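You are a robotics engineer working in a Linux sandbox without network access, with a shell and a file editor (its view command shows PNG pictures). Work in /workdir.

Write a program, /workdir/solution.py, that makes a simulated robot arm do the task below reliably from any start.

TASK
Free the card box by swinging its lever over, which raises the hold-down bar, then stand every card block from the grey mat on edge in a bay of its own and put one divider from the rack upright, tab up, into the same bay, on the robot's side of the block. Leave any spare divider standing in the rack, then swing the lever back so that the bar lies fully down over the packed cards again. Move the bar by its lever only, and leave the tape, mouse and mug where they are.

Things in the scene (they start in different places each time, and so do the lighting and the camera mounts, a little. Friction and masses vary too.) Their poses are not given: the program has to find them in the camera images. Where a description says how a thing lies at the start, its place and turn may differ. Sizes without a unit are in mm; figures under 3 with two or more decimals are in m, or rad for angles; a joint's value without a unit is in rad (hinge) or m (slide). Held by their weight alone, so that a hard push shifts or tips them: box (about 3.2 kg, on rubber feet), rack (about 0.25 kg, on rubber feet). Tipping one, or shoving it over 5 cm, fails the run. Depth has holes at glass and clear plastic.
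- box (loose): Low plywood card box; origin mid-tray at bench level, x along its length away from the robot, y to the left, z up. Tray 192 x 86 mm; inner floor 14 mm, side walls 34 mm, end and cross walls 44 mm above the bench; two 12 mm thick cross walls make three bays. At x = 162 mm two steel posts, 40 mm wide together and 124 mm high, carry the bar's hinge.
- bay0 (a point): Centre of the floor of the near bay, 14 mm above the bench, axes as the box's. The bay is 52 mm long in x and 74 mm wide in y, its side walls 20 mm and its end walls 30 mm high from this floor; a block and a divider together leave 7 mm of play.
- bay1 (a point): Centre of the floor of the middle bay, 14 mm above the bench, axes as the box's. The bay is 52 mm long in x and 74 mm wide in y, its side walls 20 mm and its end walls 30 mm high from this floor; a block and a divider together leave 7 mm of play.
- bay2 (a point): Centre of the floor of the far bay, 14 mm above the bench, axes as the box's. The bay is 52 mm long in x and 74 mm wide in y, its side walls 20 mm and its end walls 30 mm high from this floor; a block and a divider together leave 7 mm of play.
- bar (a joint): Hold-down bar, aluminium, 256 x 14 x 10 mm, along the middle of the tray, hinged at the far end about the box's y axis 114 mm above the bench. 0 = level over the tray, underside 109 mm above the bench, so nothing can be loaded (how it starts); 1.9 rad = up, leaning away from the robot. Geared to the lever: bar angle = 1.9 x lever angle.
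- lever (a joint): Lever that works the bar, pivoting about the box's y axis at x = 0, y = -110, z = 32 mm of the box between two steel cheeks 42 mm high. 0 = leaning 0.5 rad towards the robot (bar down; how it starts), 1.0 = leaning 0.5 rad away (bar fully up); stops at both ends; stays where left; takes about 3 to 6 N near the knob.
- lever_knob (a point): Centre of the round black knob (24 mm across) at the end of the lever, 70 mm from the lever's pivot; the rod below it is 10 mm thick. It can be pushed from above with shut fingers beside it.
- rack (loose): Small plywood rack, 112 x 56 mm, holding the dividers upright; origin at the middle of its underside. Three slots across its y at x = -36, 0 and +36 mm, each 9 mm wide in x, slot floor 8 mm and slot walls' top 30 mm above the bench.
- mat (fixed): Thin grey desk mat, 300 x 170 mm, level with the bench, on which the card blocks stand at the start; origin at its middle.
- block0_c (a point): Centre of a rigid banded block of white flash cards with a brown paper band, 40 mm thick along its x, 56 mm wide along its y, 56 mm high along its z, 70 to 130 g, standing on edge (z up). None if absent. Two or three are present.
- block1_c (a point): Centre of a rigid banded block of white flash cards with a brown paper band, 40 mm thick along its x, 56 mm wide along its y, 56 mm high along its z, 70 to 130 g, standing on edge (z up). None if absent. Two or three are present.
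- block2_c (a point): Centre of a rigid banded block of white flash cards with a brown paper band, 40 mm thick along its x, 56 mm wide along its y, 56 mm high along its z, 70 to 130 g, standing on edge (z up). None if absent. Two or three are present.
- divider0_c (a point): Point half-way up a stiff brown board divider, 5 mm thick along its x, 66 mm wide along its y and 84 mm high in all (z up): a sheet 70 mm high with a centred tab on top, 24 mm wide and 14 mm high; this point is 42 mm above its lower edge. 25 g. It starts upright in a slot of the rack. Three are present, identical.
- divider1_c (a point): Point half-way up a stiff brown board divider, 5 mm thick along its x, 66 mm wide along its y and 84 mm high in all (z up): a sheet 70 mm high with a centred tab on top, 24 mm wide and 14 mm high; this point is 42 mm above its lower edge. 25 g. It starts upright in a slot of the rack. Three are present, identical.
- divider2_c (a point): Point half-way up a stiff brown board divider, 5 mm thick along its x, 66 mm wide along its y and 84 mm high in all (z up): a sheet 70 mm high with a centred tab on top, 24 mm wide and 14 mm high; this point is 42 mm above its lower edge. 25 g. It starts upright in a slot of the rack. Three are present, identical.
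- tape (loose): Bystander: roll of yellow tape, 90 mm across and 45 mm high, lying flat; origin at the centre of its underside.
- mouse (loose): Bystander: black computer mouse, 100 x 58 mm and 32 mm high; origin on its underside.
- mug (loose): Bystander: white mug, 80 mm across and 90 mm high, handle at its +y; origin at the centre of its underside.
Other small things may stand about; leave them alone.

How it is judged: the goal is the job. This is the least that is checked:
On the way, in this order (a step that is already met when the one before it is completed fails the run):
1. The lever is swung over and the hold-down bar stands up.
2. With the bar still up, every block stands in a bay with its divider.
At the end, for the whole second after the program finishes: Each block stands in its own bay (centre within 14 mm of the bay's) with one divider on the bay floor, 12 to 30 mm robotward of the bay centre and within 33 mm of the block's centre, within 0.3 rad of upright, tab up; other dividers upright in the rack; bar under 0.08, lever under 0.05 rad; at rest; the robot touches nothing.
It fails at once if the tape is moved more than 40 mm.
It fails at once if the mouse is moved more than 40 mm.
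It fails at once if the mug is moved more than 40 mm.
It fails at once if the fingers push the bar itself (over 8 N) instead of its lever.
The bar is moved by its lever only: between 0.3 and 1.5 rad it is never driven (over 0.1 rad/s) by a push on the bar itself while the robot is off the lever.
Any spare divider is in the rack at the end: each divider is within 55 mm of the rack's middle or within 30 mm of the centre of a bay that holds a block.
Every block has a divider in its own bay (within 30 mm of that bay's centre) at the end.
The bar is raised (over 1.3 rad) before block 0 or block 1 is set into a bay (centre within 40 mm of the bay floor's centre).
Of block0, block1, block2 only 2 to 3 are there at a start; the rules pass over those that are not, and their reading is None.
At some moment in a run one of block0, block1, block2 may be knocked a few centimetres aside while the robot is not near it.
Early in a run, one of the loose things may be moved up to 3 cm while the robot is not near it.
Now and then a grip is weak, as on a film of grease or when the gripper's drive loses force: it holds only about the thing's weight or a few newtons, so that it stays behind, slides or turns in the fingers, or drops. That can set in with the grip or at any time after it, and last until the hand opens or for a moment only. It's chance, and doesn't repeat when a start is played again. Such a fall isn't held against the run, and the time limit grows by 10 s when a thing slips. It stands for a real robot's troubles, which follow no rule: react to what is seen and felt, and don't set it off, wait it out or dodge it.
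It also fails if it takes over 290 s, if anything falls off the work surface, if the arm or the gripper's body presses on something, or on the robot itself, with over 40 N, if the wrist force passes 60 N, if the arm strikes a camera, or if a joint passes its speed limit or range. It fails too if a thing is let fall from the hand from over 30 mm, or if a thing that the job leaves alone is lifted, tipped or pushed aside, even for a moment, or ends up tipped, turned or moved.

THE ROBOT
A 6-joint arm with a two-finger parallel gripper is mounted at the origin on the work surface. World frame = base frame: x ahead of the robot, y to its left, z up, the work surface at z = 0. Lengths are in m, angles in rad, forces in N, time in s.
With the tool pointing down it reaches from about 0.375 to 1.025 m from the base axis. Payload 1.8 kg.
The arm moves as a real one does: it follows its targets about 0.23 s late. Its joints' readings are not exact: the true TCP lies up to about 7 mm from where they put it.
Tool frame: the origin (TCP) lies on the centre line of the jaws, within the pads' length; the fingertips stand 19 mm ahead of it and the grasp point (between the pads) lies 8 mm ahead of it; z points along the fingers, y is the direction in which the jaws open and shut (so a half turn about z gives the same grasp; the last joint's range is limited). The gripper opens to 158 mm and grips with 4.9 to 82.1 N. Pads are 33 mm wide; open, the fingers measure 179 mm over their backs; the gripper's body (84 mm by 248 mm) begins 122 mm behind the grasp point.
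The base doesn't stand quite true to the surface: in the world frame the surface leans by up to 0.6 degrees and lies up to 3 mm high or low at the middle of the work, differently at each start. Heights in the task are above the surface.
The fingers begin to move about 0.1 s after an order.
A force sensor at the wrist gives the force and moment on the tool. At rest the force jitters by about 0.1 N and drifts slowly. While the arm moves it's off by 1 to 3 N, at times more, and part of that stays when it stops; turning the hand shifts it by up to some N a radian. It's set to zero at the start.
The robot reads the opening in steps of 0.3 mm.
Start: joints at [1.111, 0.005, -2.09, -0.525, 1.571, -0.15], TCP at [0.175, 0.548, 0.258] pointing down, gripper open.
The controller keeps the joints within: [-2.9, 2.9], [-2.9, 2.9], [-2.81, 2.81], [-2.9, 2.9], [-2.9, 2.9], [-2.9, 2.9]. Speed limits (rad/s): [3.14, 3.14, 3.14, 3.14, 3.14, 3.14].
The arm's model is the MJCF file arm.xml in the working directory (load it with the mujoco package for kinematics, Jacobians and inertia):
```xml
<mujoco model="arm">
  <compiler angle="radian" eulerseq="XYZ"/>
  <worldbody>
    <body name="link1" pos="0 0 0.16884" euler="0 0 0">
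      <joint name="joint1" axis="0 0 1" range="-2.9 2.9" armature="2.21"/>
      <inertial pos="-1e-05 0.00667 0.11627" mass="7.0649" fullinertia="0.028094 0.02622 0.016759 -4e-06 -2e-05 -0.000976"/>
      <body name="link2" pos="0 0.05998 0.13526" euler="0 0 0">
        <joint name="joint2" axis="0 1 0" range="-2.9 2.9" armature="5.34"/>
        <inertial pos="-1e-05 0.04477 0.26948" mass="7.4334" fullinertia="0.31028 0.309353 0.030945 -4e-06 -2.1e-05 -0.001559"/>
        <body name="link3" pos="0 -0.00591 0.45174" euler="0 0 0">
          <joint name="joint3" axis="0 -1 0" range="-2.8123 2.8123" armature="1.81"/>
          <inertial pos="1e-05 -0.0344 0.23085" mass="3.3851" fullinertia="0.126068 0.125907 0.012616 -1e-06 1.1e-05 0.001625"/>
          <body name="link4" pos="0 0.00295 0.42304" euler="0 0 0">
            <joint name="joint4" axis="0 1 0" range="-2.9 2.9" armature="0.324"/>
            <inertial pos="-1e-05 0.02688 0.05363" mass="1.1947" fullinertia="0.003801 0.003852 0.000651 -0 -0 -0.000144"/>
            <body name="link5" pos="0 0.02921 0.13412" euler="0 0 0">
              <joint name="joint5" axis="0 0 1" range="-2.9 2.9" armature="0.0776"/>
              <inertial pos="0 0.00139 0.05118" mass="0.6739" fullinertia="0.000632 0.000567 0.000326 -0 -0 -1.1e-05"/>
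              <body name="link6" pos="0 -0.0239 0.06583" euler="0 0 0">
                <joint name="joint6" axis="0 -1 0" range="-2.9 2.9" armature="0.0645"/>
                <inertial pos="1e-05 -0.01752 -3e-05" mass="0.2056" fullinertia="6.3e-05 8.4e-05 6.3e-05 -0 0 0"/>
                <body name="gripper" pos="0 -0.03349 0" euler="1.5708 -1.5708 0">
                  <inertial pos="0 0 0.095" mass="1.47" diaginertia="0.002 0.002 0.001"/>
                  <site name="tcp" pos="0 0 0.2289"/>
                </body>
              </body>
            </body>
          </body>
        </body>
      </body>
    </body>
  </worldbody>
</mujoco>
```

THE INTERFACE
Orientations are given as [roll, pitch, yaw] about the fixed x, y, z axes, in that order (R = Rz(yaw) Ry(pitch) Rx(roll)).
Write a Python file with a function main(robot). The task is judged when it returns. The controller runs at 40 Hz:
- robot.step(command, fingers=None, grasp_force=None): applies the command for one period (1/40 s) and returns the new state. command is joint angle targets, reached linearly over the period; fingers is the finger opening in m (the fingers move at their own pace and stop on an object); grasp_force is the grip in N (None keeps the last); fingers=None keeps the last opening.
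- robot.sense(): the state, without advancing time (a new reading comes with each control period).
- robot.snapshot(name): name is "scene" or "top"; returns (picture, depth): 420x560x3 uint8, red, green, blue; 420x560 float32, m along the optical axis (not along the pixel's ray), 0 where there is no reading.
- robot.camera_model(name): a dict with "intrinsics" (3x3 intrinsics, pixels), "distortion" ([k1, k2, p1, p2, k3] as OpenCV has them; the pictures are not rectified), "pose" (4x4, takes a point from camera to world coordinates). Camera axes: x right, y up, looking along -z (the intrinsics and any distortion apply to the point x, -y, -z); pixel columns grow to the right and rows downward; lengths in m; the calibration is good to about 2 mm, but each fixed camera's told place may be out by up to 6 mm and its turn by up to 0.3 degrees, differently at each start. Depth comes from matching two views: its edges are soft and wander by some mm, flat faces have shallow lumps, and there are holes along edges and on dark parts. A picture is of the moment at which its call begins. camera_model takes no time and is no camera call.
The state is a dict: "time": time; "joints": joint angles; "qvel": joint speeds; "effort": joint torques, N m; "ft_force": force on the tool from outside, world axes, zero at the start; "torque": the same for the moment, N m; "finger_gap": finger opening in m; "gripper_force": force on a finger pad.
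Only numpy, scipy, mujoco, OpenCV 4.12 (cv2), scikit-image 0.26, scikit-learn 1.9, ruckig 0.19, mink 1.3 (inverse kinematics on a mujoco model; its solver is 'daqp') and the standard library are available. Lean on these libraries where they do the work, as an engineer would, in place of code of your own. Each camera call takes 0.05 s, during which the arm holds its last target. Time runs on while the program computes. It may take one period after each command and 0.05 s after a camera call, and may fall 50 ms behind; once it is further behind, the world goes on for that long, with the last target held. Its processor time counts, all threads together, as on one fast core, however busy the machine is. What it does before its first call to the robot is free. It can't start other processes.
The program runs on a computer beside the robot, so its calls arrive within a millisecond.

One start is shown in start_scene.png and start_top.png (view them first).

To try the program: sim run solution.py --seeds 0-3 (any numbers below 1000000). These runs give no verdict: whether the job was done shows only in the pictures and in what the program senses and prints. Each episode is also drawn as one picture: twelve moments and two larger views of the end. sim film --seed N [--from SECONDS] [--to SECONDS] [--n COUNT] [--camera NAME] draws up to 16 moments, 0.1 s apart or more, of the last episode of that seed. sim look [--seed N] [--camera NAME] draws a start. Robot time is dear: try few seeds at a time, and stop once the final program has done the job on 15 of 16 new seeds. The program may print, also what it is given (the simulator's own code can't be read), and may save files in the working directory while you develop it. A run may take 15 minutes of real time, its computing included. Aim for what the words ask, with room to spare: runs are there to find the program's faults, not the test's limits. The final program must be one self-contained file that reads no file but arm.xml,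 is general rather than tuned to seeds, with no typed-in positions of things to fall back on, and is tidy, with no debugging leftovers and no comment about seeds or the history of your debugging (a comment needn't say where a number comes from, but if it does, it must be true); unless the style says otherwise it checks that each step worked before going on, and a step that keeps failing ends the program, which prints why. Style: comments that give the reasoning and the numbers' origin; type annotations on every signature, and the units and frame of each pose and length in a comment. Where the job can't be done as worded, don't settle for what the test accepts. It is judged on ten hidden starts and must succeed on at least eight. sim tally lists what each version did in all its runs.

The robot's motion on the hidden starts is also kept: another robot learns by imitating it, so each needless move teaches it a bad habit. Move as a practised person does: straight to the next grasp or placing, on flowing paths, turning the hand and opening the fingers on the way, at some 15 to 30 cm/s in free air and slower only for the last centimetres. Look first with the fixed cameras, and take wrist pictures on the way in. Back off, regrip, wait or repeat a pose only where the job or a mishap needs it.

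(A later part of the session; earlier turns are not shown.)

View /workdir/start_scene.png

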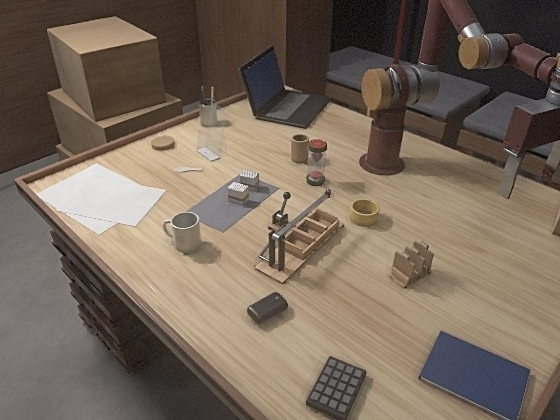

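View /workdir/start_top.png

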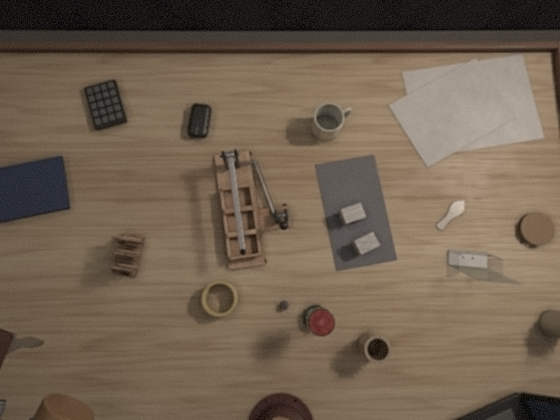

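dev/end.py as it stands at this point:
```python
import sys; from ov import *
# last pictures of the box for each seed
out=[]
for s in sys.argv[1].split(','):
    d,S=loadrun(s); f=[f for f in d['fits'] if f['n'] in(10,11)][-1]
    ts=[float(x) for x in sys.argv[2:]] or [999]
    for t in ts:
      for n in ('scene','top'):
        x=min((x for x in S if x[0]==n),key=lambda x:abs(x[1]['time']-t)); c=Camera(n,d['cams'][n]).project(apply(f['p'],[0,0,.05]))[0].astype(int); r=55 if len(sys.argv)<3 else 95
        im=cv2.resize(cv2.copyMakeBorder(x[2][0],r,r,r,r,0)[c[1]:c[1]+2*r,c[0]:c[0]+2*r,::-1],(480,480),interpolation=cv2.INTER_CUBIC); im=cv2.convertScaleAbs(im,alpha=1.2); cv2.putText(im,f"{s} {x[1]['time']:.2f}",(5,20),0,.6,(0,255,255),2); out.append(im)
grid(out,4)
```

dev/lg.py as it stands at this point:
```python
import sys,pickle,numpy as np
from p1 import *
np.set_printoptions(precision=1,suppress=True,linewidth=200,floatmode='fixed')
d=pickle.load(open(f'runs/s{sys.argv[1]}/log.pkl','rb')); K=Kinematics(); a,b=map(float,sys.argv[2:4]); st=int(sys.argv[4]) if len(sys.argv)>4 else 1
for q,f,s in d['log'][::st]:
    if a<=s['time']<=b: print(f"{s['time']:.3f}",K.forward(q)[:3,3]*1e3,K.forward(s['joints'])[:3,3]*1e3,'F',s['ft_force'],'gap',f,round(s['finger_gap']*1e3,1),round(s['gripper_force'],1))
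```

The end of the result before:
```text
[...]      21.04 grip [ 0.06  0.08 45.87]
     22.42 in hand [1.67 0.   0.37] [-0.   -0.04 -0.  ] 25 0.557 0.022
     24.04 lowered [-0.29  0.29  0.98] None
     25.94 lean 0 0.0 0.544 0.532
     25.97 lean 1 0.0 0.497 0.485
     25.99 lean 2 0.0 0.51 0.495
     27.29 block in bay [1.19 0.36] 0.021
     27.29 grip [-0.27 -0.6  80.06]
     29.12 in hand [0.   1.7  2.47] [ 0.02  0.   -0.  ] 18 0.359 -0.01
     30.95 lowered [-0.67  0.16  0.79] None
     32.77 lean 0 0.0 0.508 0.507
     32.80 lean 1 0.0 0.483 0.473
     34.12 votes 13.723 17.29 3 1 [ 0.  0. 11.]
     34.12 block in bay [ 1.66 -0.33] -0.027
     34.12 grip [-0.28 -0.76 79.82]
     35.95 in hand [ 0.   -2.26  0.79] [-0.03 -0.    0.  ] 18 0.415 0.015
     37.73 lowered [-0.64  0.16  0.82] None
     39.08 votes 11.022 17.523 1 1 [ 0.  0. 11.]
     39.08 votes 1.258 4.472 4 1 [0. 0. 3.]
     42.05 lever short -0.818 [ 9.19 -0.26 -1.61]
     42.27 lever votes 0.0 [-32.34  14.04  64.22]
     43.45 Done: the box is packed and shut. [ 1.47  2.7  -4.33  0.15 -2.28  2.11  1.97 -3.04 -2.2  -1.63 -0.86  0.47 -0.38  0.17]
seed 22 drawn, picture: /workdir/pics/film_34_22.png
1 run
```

```bash
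cd /workdir; cat dev/ov.py; python - <<'E'
import sys; sys.path.insert(0,'dev')
from ov import *
d,S=loadrun('22')
print([(n,round(st['time'],2)) for n,st,_ in S][:14])
for f in d['fits']:
    if f['n'] in (10,11) and f['t']<8: print(round(f['t'],2),f['cam'],f['shot'],len(f['points']),(f['p0'][:2,3]*1e3).round(1),(f['p'][:2,3]*1e3).round(1),round(yaw_of(f['p']),3))
E
python dev/end.py 22 0 2.1 3.2 6.0
```

View /workdir/pics/a.png

```text
import sys,glob,pickle; from p1 import *
# ov.py seed t0 t1 nparts(comma) 
def loadrun(s):
    d=pickle.load(open(f'runs/s{s}/log.pkl','rb')); return d,sum((pickle.load(open(f,'rb')) for f in sorted(glob.glob(f'runs/s{s}/shots*'))),[])
def tile(d,S,f,label=''):
    cam=Camera(f['cam'],d['cams'][f['cam']]); cam.pose=f['campose']; rgb=S[f['shot']][2][0]
    r=28 if f['n']<3 else 65; k=336/(2*r); c=cam.project(apply(f['p0'],[0,0,.035]))[0].astype(int)
    im=cv2.resize(cv2.copyMakeBorder(rgb,r,r,r,r,0)[c[1]:c[1]+2*r,c[0]:c[0]+2*r,::-1],(336,336),interpolation=cv2.INTER_CUBIC); im=cv2.convertScaleAbs(im,alpha=1.25)
    for P,col in ((f['p0'],(255,80,0)),(f['p'],(0,255,0))):
        for px,a in zip(cam.project(apply(P,f['points']))[0],f['across']):
            t=a[::-1]*(1,-1)*(1.2 if col[1]==255 else .4); g=lambda u:tuple(((u-c+r+.5)*k-.5).round().astype(int)); cv2.line(im,g(px-t),g(px+t),col,1)
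    cv2.putText(im,f"{label} {f['t']:.2f}",(5,20),0,.6,(0,255,255),2); return im
def grid(out,n=6):
    out=out[:30]; out+=[0*out[0]]*(-len(out)%n); cv2.imwrite('pics/a.png',np.vstack([np.hstack(out[k:k+n]) for k in range(0,len(out),n)]))
if __name__=='__main__':
    out=[]; a,b=map(float,sys.argv[2:4])
    for s in sys.argv[1].split(','):
        d,S=loadrun(s); out+=[tile(d,S,f,s) for f in d['fits'] if a<=f['t']<=b and f['n'] in map(int,sys.argv[4].split(','))]
    grid(out)
[('top', 0.0), ('scene', 0.05), ('scene', 2.08), ('top', 2.18), ('scene', 3.11), ('top', 3.21), ('scene', 5.88), ('top', 5.97), ('scene', 7.0), ('top', 7.1), ('scene', 10.07), ('top', 10.18), ('scene', 11.93), ('top', 12.03)]
0 top 0 119 [503. -18.] [502.1 -16.5] 0.058
0 scene 1 145 [503. -15.] [501.4 -15.4] 0.064
2.31 top 3 118 [502.  -16.5] [502.  -16.5] 0.056
2.31 scene 2 145 [502.  -16.5] [502.  -16.5] 0.056
3.4 top 5 54 [501.7 -16.5] [501.6 -16.5] 0.055
3.4 scene 4 144 [501.7 -16.5] [501.6 -16.5] 0.055
7.22 top 9 97 [501.7 -16.5] [506.3 -24.7] 0.037
7.22 scene 8 136 [501.7 -16.5] [506.3 -24.7] 0.037
7.22 top 9 114 [519.7 -28.5] [519.4 -26.8] 0.055
7.22 scene 8 145 [519.7 -28.5] [519.4 -26.8] 0.055
```

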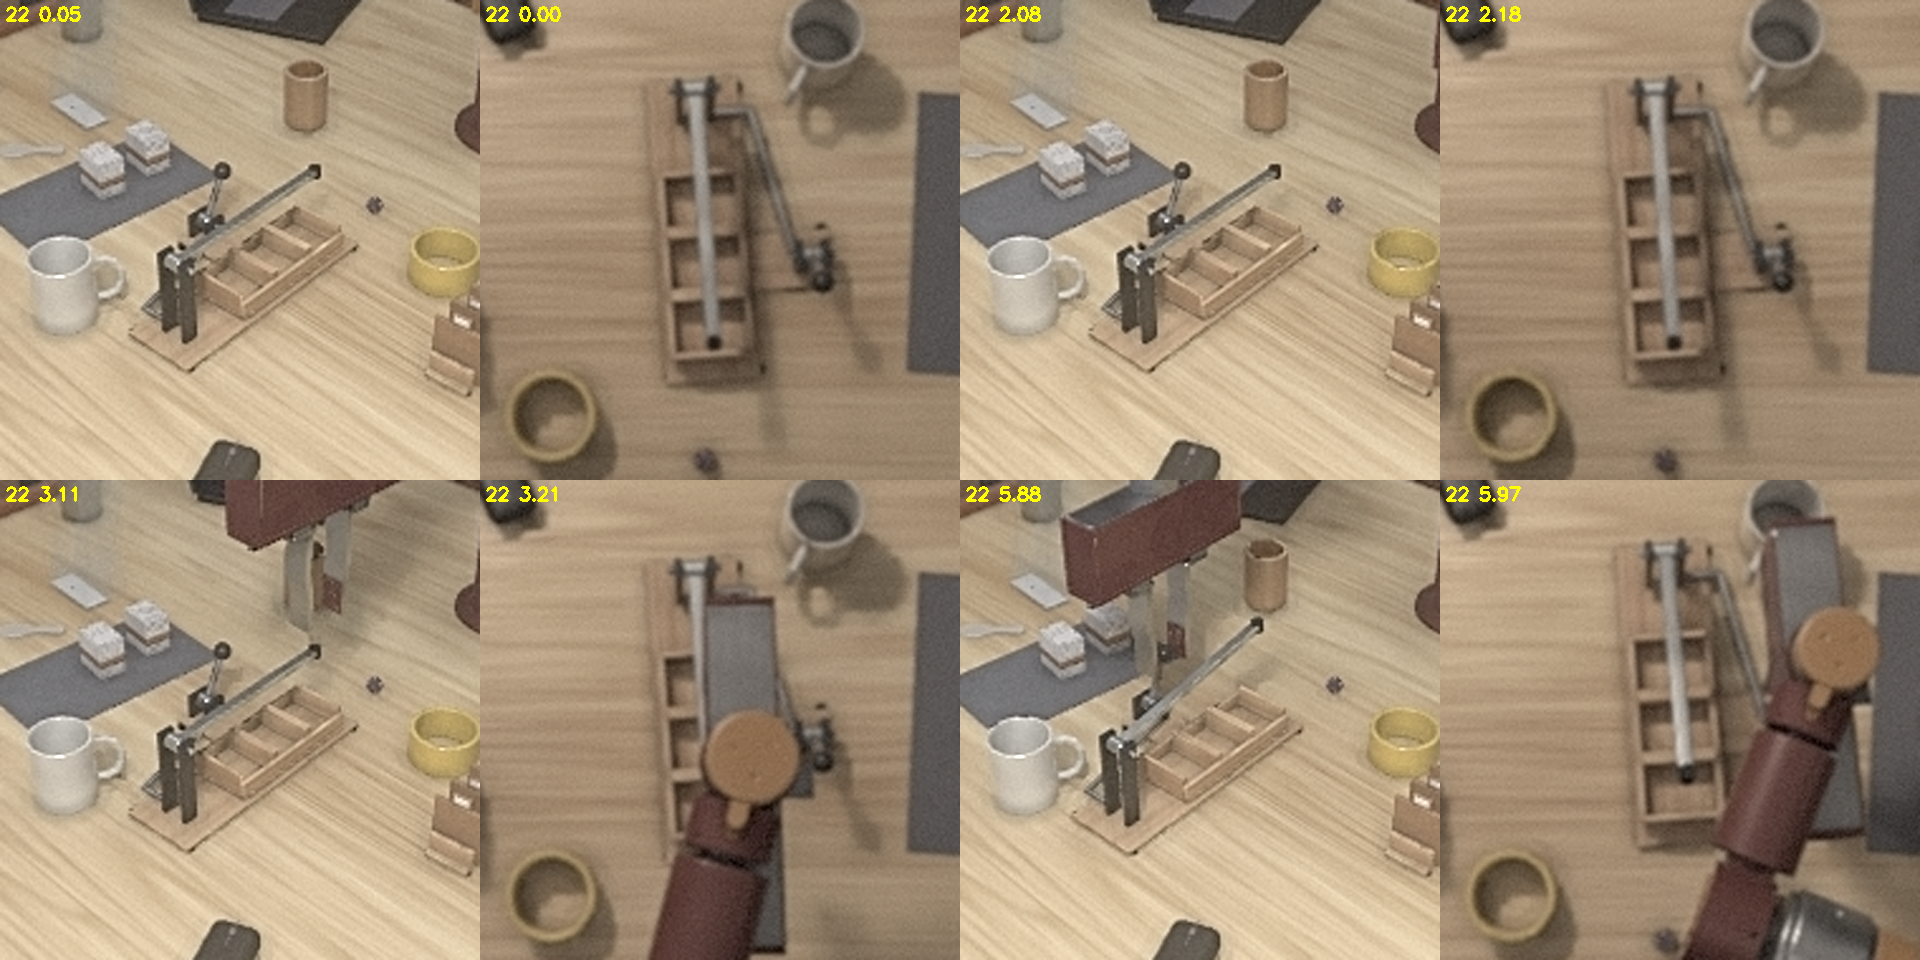

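```bash
cd /workdir; python dev/lg.py 22 3.0 6.0 4; sim film --seed 22 --from 3.1 --to 4.6 --n 16 --camera scene; python dev/ov.py 20,21 6 20 1
```

View /workdir/pics/a.png

```text
3.058 [451.4 -52.3 189.8] [425.9   4.1 196.7] F [-0.8 -0.5 -0.9] gap 0.046 46.1 0.0
3.208 [470.1 -95.1 184.8] [442.9 -33.6 192.4] F [-0.3  0.1 -0.3] gap 0.046 46.1 0.0
3.425 [ 480.9 -120.0  182.6] [465.2 -84.5 186.5] F [ 1.6 -1.5 -1.7] gap 0.046 46.1 0.0
3.525 [ 484.0 -128.8  176.2] [ 471.8 -100.5  184.5] F [ 0.9  0.4 -0.2] gap 0.046 46.1 0.0
3.625 [ 484.4 -129.1  159.5] [ 477.8 -114.5  182.3] F [ 0.7 -1.2  0.7] gap 0.046 46.1 0.0
3.725 [ 483.4 -127.1  141.3] [ 482.7 -123.3  174.8] F [-0.3 -2.3  0.5] gap 0.046 46.1 0.0
3.825 [ 483.4 -127.1  129.2] [ 486.4 -127.3  163.0] F [-0.2 -0.7  0.4] gap 0.046 46.1 0.0
3.925 [ 483.4 -127.0  127.0] [ 485.9 -127.6  147.5] F [0.3 0.8 0.1] gap 0.046 46.1 0.0
4.025 [ 483.4 -127.1  120.0] [ 484.9 -127.4  136.6] F [ 0.4 -0.0 -0.9] gap 0.046 46.1 0.0
4.125 [ 483.3 -127.1  112.0] [ 486.2 -128.0  130.8] F [ 0.4 -0.4  0.7] gap 0.046 46.1 0.0
4.225 [ 483.3 -127.1  104.5] [ 485.2 -127.6  122.4] F [-0.3 -1.0  0.1] gap 0.046 46.1 0.0
4.325 [ 483.3 -127.1   98.5] [ 486.5 -127.8  115.6] F [ 2.1 -0.4  2.2] gap 0.046 46.1 1.0
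4.425 [ 483.3 -127.1  100.0] [ 486.6 -127.4  108.2] F [3.4 0.2 2.9] gap 0.046 46.1 2.0
4.525 [ 483.3 -127.1  100.5] [ 486.5 -127.1  104.1] F [5.3 0.9 4.5] gap 0.046 46.1 2.5
4.625 [ 483.3 -127.1  100.5] [ 486.5 -127.0  103.1] F [5.3 0.4 4.7] gap 0.046 46.1 2.5
4.725 [ 483.3 -127.1  100.5] [ 486.5 -127.0  102.8] F [5.2 0.5 5.3] gap 0.046 46.1 2.4
4.825 [ 483.3 -127.1  100.5] [ 486.5 -127.0  102.8] F [4.7 0.5 5.3] gap 0.046 46.1 2.4
4.925 [ 483.3 -127.1  100.5] [ 486.5 -127.0  102.7] F [5.1 0.4 5.1] gap 0.046 46.1 2.5
5.025 [ 483.9 -127.1  100.5] [ 486.5 -127.0  102.7] F [5.0 0.4 5.5] gap 0.046 46.1 2.5
5.125 [ 490.1 -126.7  100.4] [ 486.5 -127.0  102.6] F [4.9 0.5 5.4] gap 0.046 46.1 2.5
5.225 [ 495.4 -126.4  101.5] [ 486.6 -127.0  101.5] F [3.9 1.1 7.5] gap 0.046 46.1 3.1
5.325 [ 500.7 -126.1  106.9] [ 487.9 -127.9   99.8] F [1.2 1.2 2.0] gap 0.046 46.1 1.1
5.425 [ 506.5 -125.8  110.4] [ 489.9 -128.7   99.9] F [-0.6 -0.6 -1.3] gap 0.046 46.1 0.0
5.525 [ 512.3 -125.4  113.4] [ 497.1 -128.3  104.4] F [0.6 0.1 0.8] gap 0.046 46.1 0.0
5.625 [ 518.3 -125.1  115.8] [ 504.3 -127.7  108.8] F [ 0.3 -0.1  0.4] gap 0.046 46.1 0.0
5.725 [ 524.3 -124.7  117.7] [ 510.0 -126.9  111.9] F [-3.2  0.1  0.1] gap 0.046 46.1 2.2
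5.825 [ 530.3 -124.4  119.1] [ 512.8 -126.8  112.8] F [-15.3   1.9  14.1] gap 0.046 46.1 7.8
5.975 [ 522.3 -126.0  112.5] [ 523.0 -126.7  117.3] F [ 0.2 -0.8  4.7] gap 0.046 46.1 1.3
picture: /workdir/pics/part_1_22.png
```

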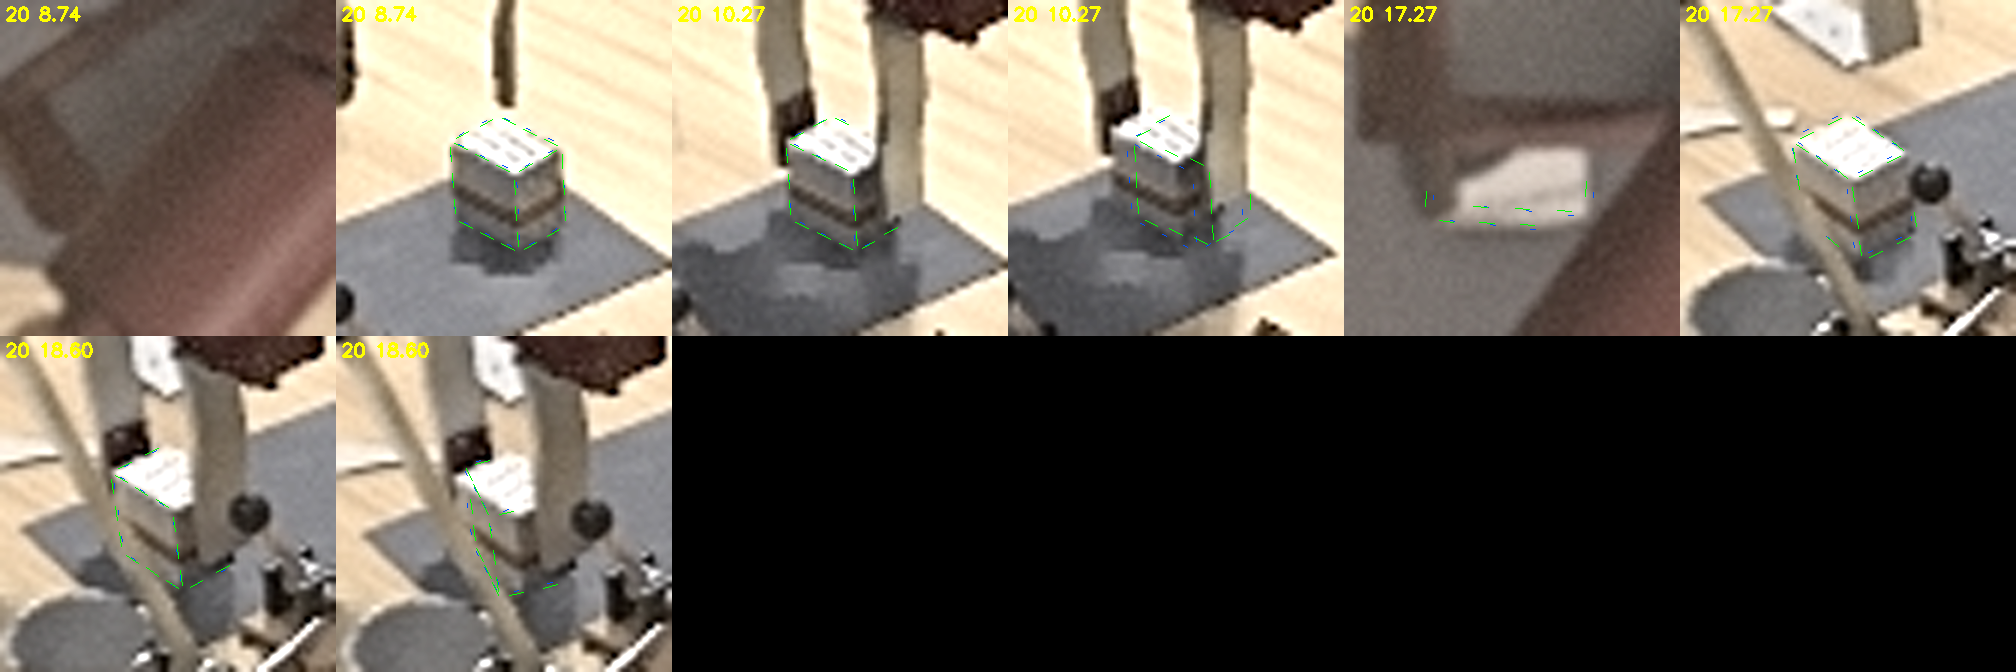

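View /workdir/pics/part_1_22.png

```bash
cd /workdir; python dev/lg.py 20 11.2 14.6 3;  python dev/end.py 20 11.4 13.1 14.5 21.5
```

View /workdir/pics/a.png

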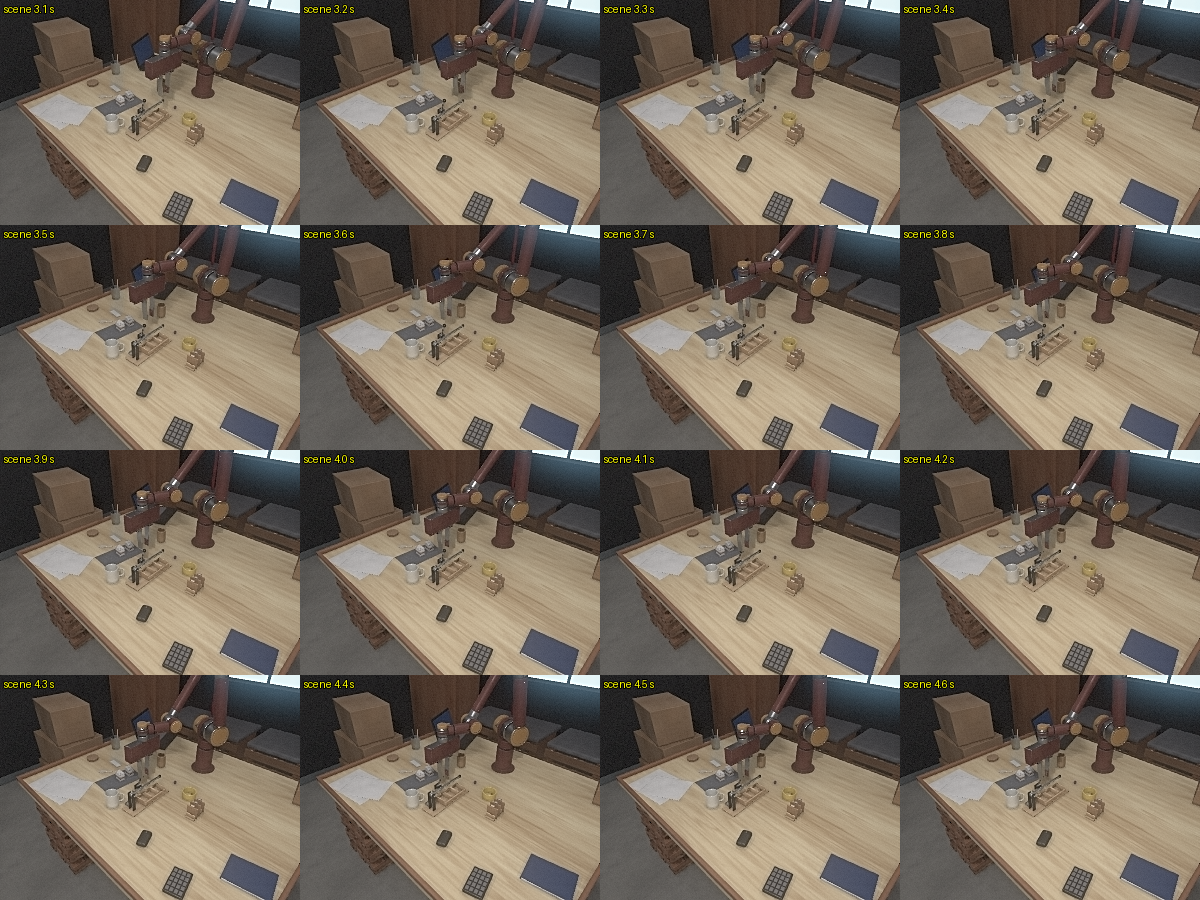

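```text
11.200 [ 422.1 -211.6  125.1] [ 390.7 -263.1  120.9] F [ 2.4 -0.5  2.4] gap 0.0 55.9 25.0
11.325 [ 439.3 -182.3  125.0] [ 406.7 -233.7  122.2] F [-0.2 -1.7 -0.4] gap 0.0 55.9 25.0
11.450 [ 456.5 -153.0  124.8] [ 423.6 -204.6  123.1] F [ 3.9 -2.8 -2.1] gap 0.0 55.9 25.0
11.592 [ 466.7 -135.8  124.7] [ 442.8 -174.5  125.4] F [ 4.5  0.1 -0.5] gap 0.0 55.9 24.9
11.667 [ 476.1 -119.6  124.6] [ 449.2 -162.8  125.1] F [ 2.8 -3.1 -0.2] gap 0.0 55.9 25.0
11.742 [ 482.5 -108.8  123.0] [ 457.4 -148.7  125.1] F [ 2.6 -0.3 -0.4] gap 0.0 55.9 24.9
11.817 [ 485.4 -103.9  116.1] [ 465.8 -135.1  125.1] F [1.7 1.6 0.4] gap 0.0 55.9 25.0
11.892 [ 485.6 -103.8  108.0] [ 472.3 -122.8  123.3] F [3.7 1.8 0.2] gap 0.0 55.9 25.0
11.967 [ 484.7 -105.4  102.9] [ 475.9 -114.1  118.1] F [ 1.7  0.7 -0.5] gap 0.0 55.9 25.0
12.042 [ 484.4 -105.9  100.3] [ 479.0 -110.0  112.5] F [ 2.8 -0.4 -0.6] gap 0.0 55.9 25.0
12.117 [ 484.5 -105.9   96.6] [ 481.1 -108.4  107.4] F [ 2.5 -0.1 -1.4] gap 0.0 55.9 25.0
12.192 [ 484.5 -106.0   92.8] [ 483.3 -107.9  103.9] F [ 2.6 -0.7 -1.7] gap 0.0 55.9 25.0
12.267 [ 484.5 -106.0   89.0] [ 485.2 -107.8  100.9] F [ 2.4 -1.1 -1.0] gap 0.0 55.9 24.9
12.342 [ 486.0 -106.0   85.3] [ 486.7 -107.8   97.8] F [ 2.8 -1.7 -0.7] gap 0.0 55.9 25.0
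12.417 [ 486.9 -107.9   98.2] [ 489.2 -108.5   96.6] F [-4.9  0.3 18.5] gap 0.0 55.9 24.9
12.492 [ 486.9 -107.8  103.2] [ 491.9 -109.2   96.8] F [ 3.2 -2.1 13.2] gap 0.0 55.9 24.9
12.567 [ 486.8 -107.8  106.1] [ 491.0 -108.7   97.0] F [ 5.1 -1.1  5.6] gap 0.0 55.9 24.9
12.642 [ 486.9 -107.8  104.8] [ 487.2 -107.2   97.2] F [ 2.4 -0.3 -0.7] gap 0.0 55.9 24.9
12.717 [ 486.9 -107.8  104.4] [ 484.6 -106.6   98.3] F [ 1.0 -1.6 -2.6] gap 0.0 55.9 25.0
12.792 [ 486.9 -107.8  104.4] [ 485.9 -106.7  101.0] F [ 2.8 -0.6 -0.9] gap 0.0 55.9 25.0
12.867 [ 486.9 -107.8  104.4] [ 486.5 -107.3  102.5] F [ 2.0 -1.4 -1.0] gap 0.0 55.9 25.0
12.992 [ 486.9 -107.8  104.4] [ 486.4 -107.2  103.2] F [ 2.3 -1.2 -0.9] gap 0.0 55.9 25.0
13.117 [ 486.9 -107.8  104.4] [ 486.7 -107.3  103.9] F [ 1.9 -0.7 -0.9] gap 0.0 55.9 25.0
13.250 [ 486.4 -107.7  104.4] [ 486.8 -107.3  104.2] F [ 2.1 -0.9 -0.7] gap 0.0 55.9 25.0
13.325 [ 482.5 -106.6  104.3] [ 486.9 -107.3  104.3] F [ 2.3 -0.7 -0.9] gap 0.0 55.9 25.0
13.400 [ 479.7 -105.7  104.3] [ 486.9 -107.4  104.8] F [ 1.8 -0.9 -1.7] gap 0.0 55.9 24.9
13.475 [ 480.7 -106.0  102.8] [ 487.2 -107.5  106.5] F [ 3.6 -1.4  0.2] gap 0.0 55.9 24.9
13.550 [ 481.1 -106.2   97.5] [ 484.7 -106.3  105.9] F [ 2.2 -0.4  0.0] gap 0.0 55.9 24.9
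13.625 [ 481.2 -106.2   93.5] [ 481.8 -105.4  103.6] F [ 1.4 -0.3 -1.7] gap 0.0 55.9 25.0
13.700 [ 481.2 -106.3   89.7] [ 483.2 -105.4  102.8] F [ 3.4  0.1 -0.0] gap 0.0 55.9 25.0
13.775 [ 482.7 -106.3   86.0] [ 483.1 -106.1   99.3] F [ 2.5 -2.6 -0.1] gap 0.0 55.9 24.9
13.850 [ 484.5 -106.3   82.2] [ 482.2 -105.4   94.3] F [ 1.7  0.1 -2.2] gap 0.0 55.9 24.9
13.925 [ 483.6 -106.4   78.4] [ 482.6 -105.8   89.8] F [ 2.0 -1.3 -1.7] gap 0.0 55.9 25.0
14.000 [ 483.6 -106.4   74.6] [ 483.7 -106.2   86.0] F [ 3.2 -1.1 -1.1] gap 0.0 55.9 24.9
14.075 [ 483.6 -106.4   70.9] [ 483.9 -106.3   82.0] F [ 2.4 -1.5 -1.5] gap 0.0 55.9 25.0
14.150 [ 483.6 -106.5   67.1] [ 483.6 -106.2   77.8] F [ 1.8 -0.6 -1.5] gap 0.0 55.9 25.0
14.225 [ 483.7 -106.5   64.9] [ 483.6 -106.5   74.0] F [ 1.4 -1.2 -0.7] gap 0.0 55.9 25.0
14.300 [ 483.6 -106.5   66.4] [ 483.6 -106.7   70.3] F [ 1.2 -0.2 -1.2] gap 0.0 55.9 25.0
14.375 [ 483.6 -106.5   66.6] [ 483.1 -106.6   67.5] F [ 2.3 -0.9 -1.7] gap 0.0 55.9 25.0
14.450 [ 483.6 -106.5   66.6] [ 483.5 -106.7   67.1] F [ 2.4 -0.7 -0.3] gap 0.076 55.9 25.0
```

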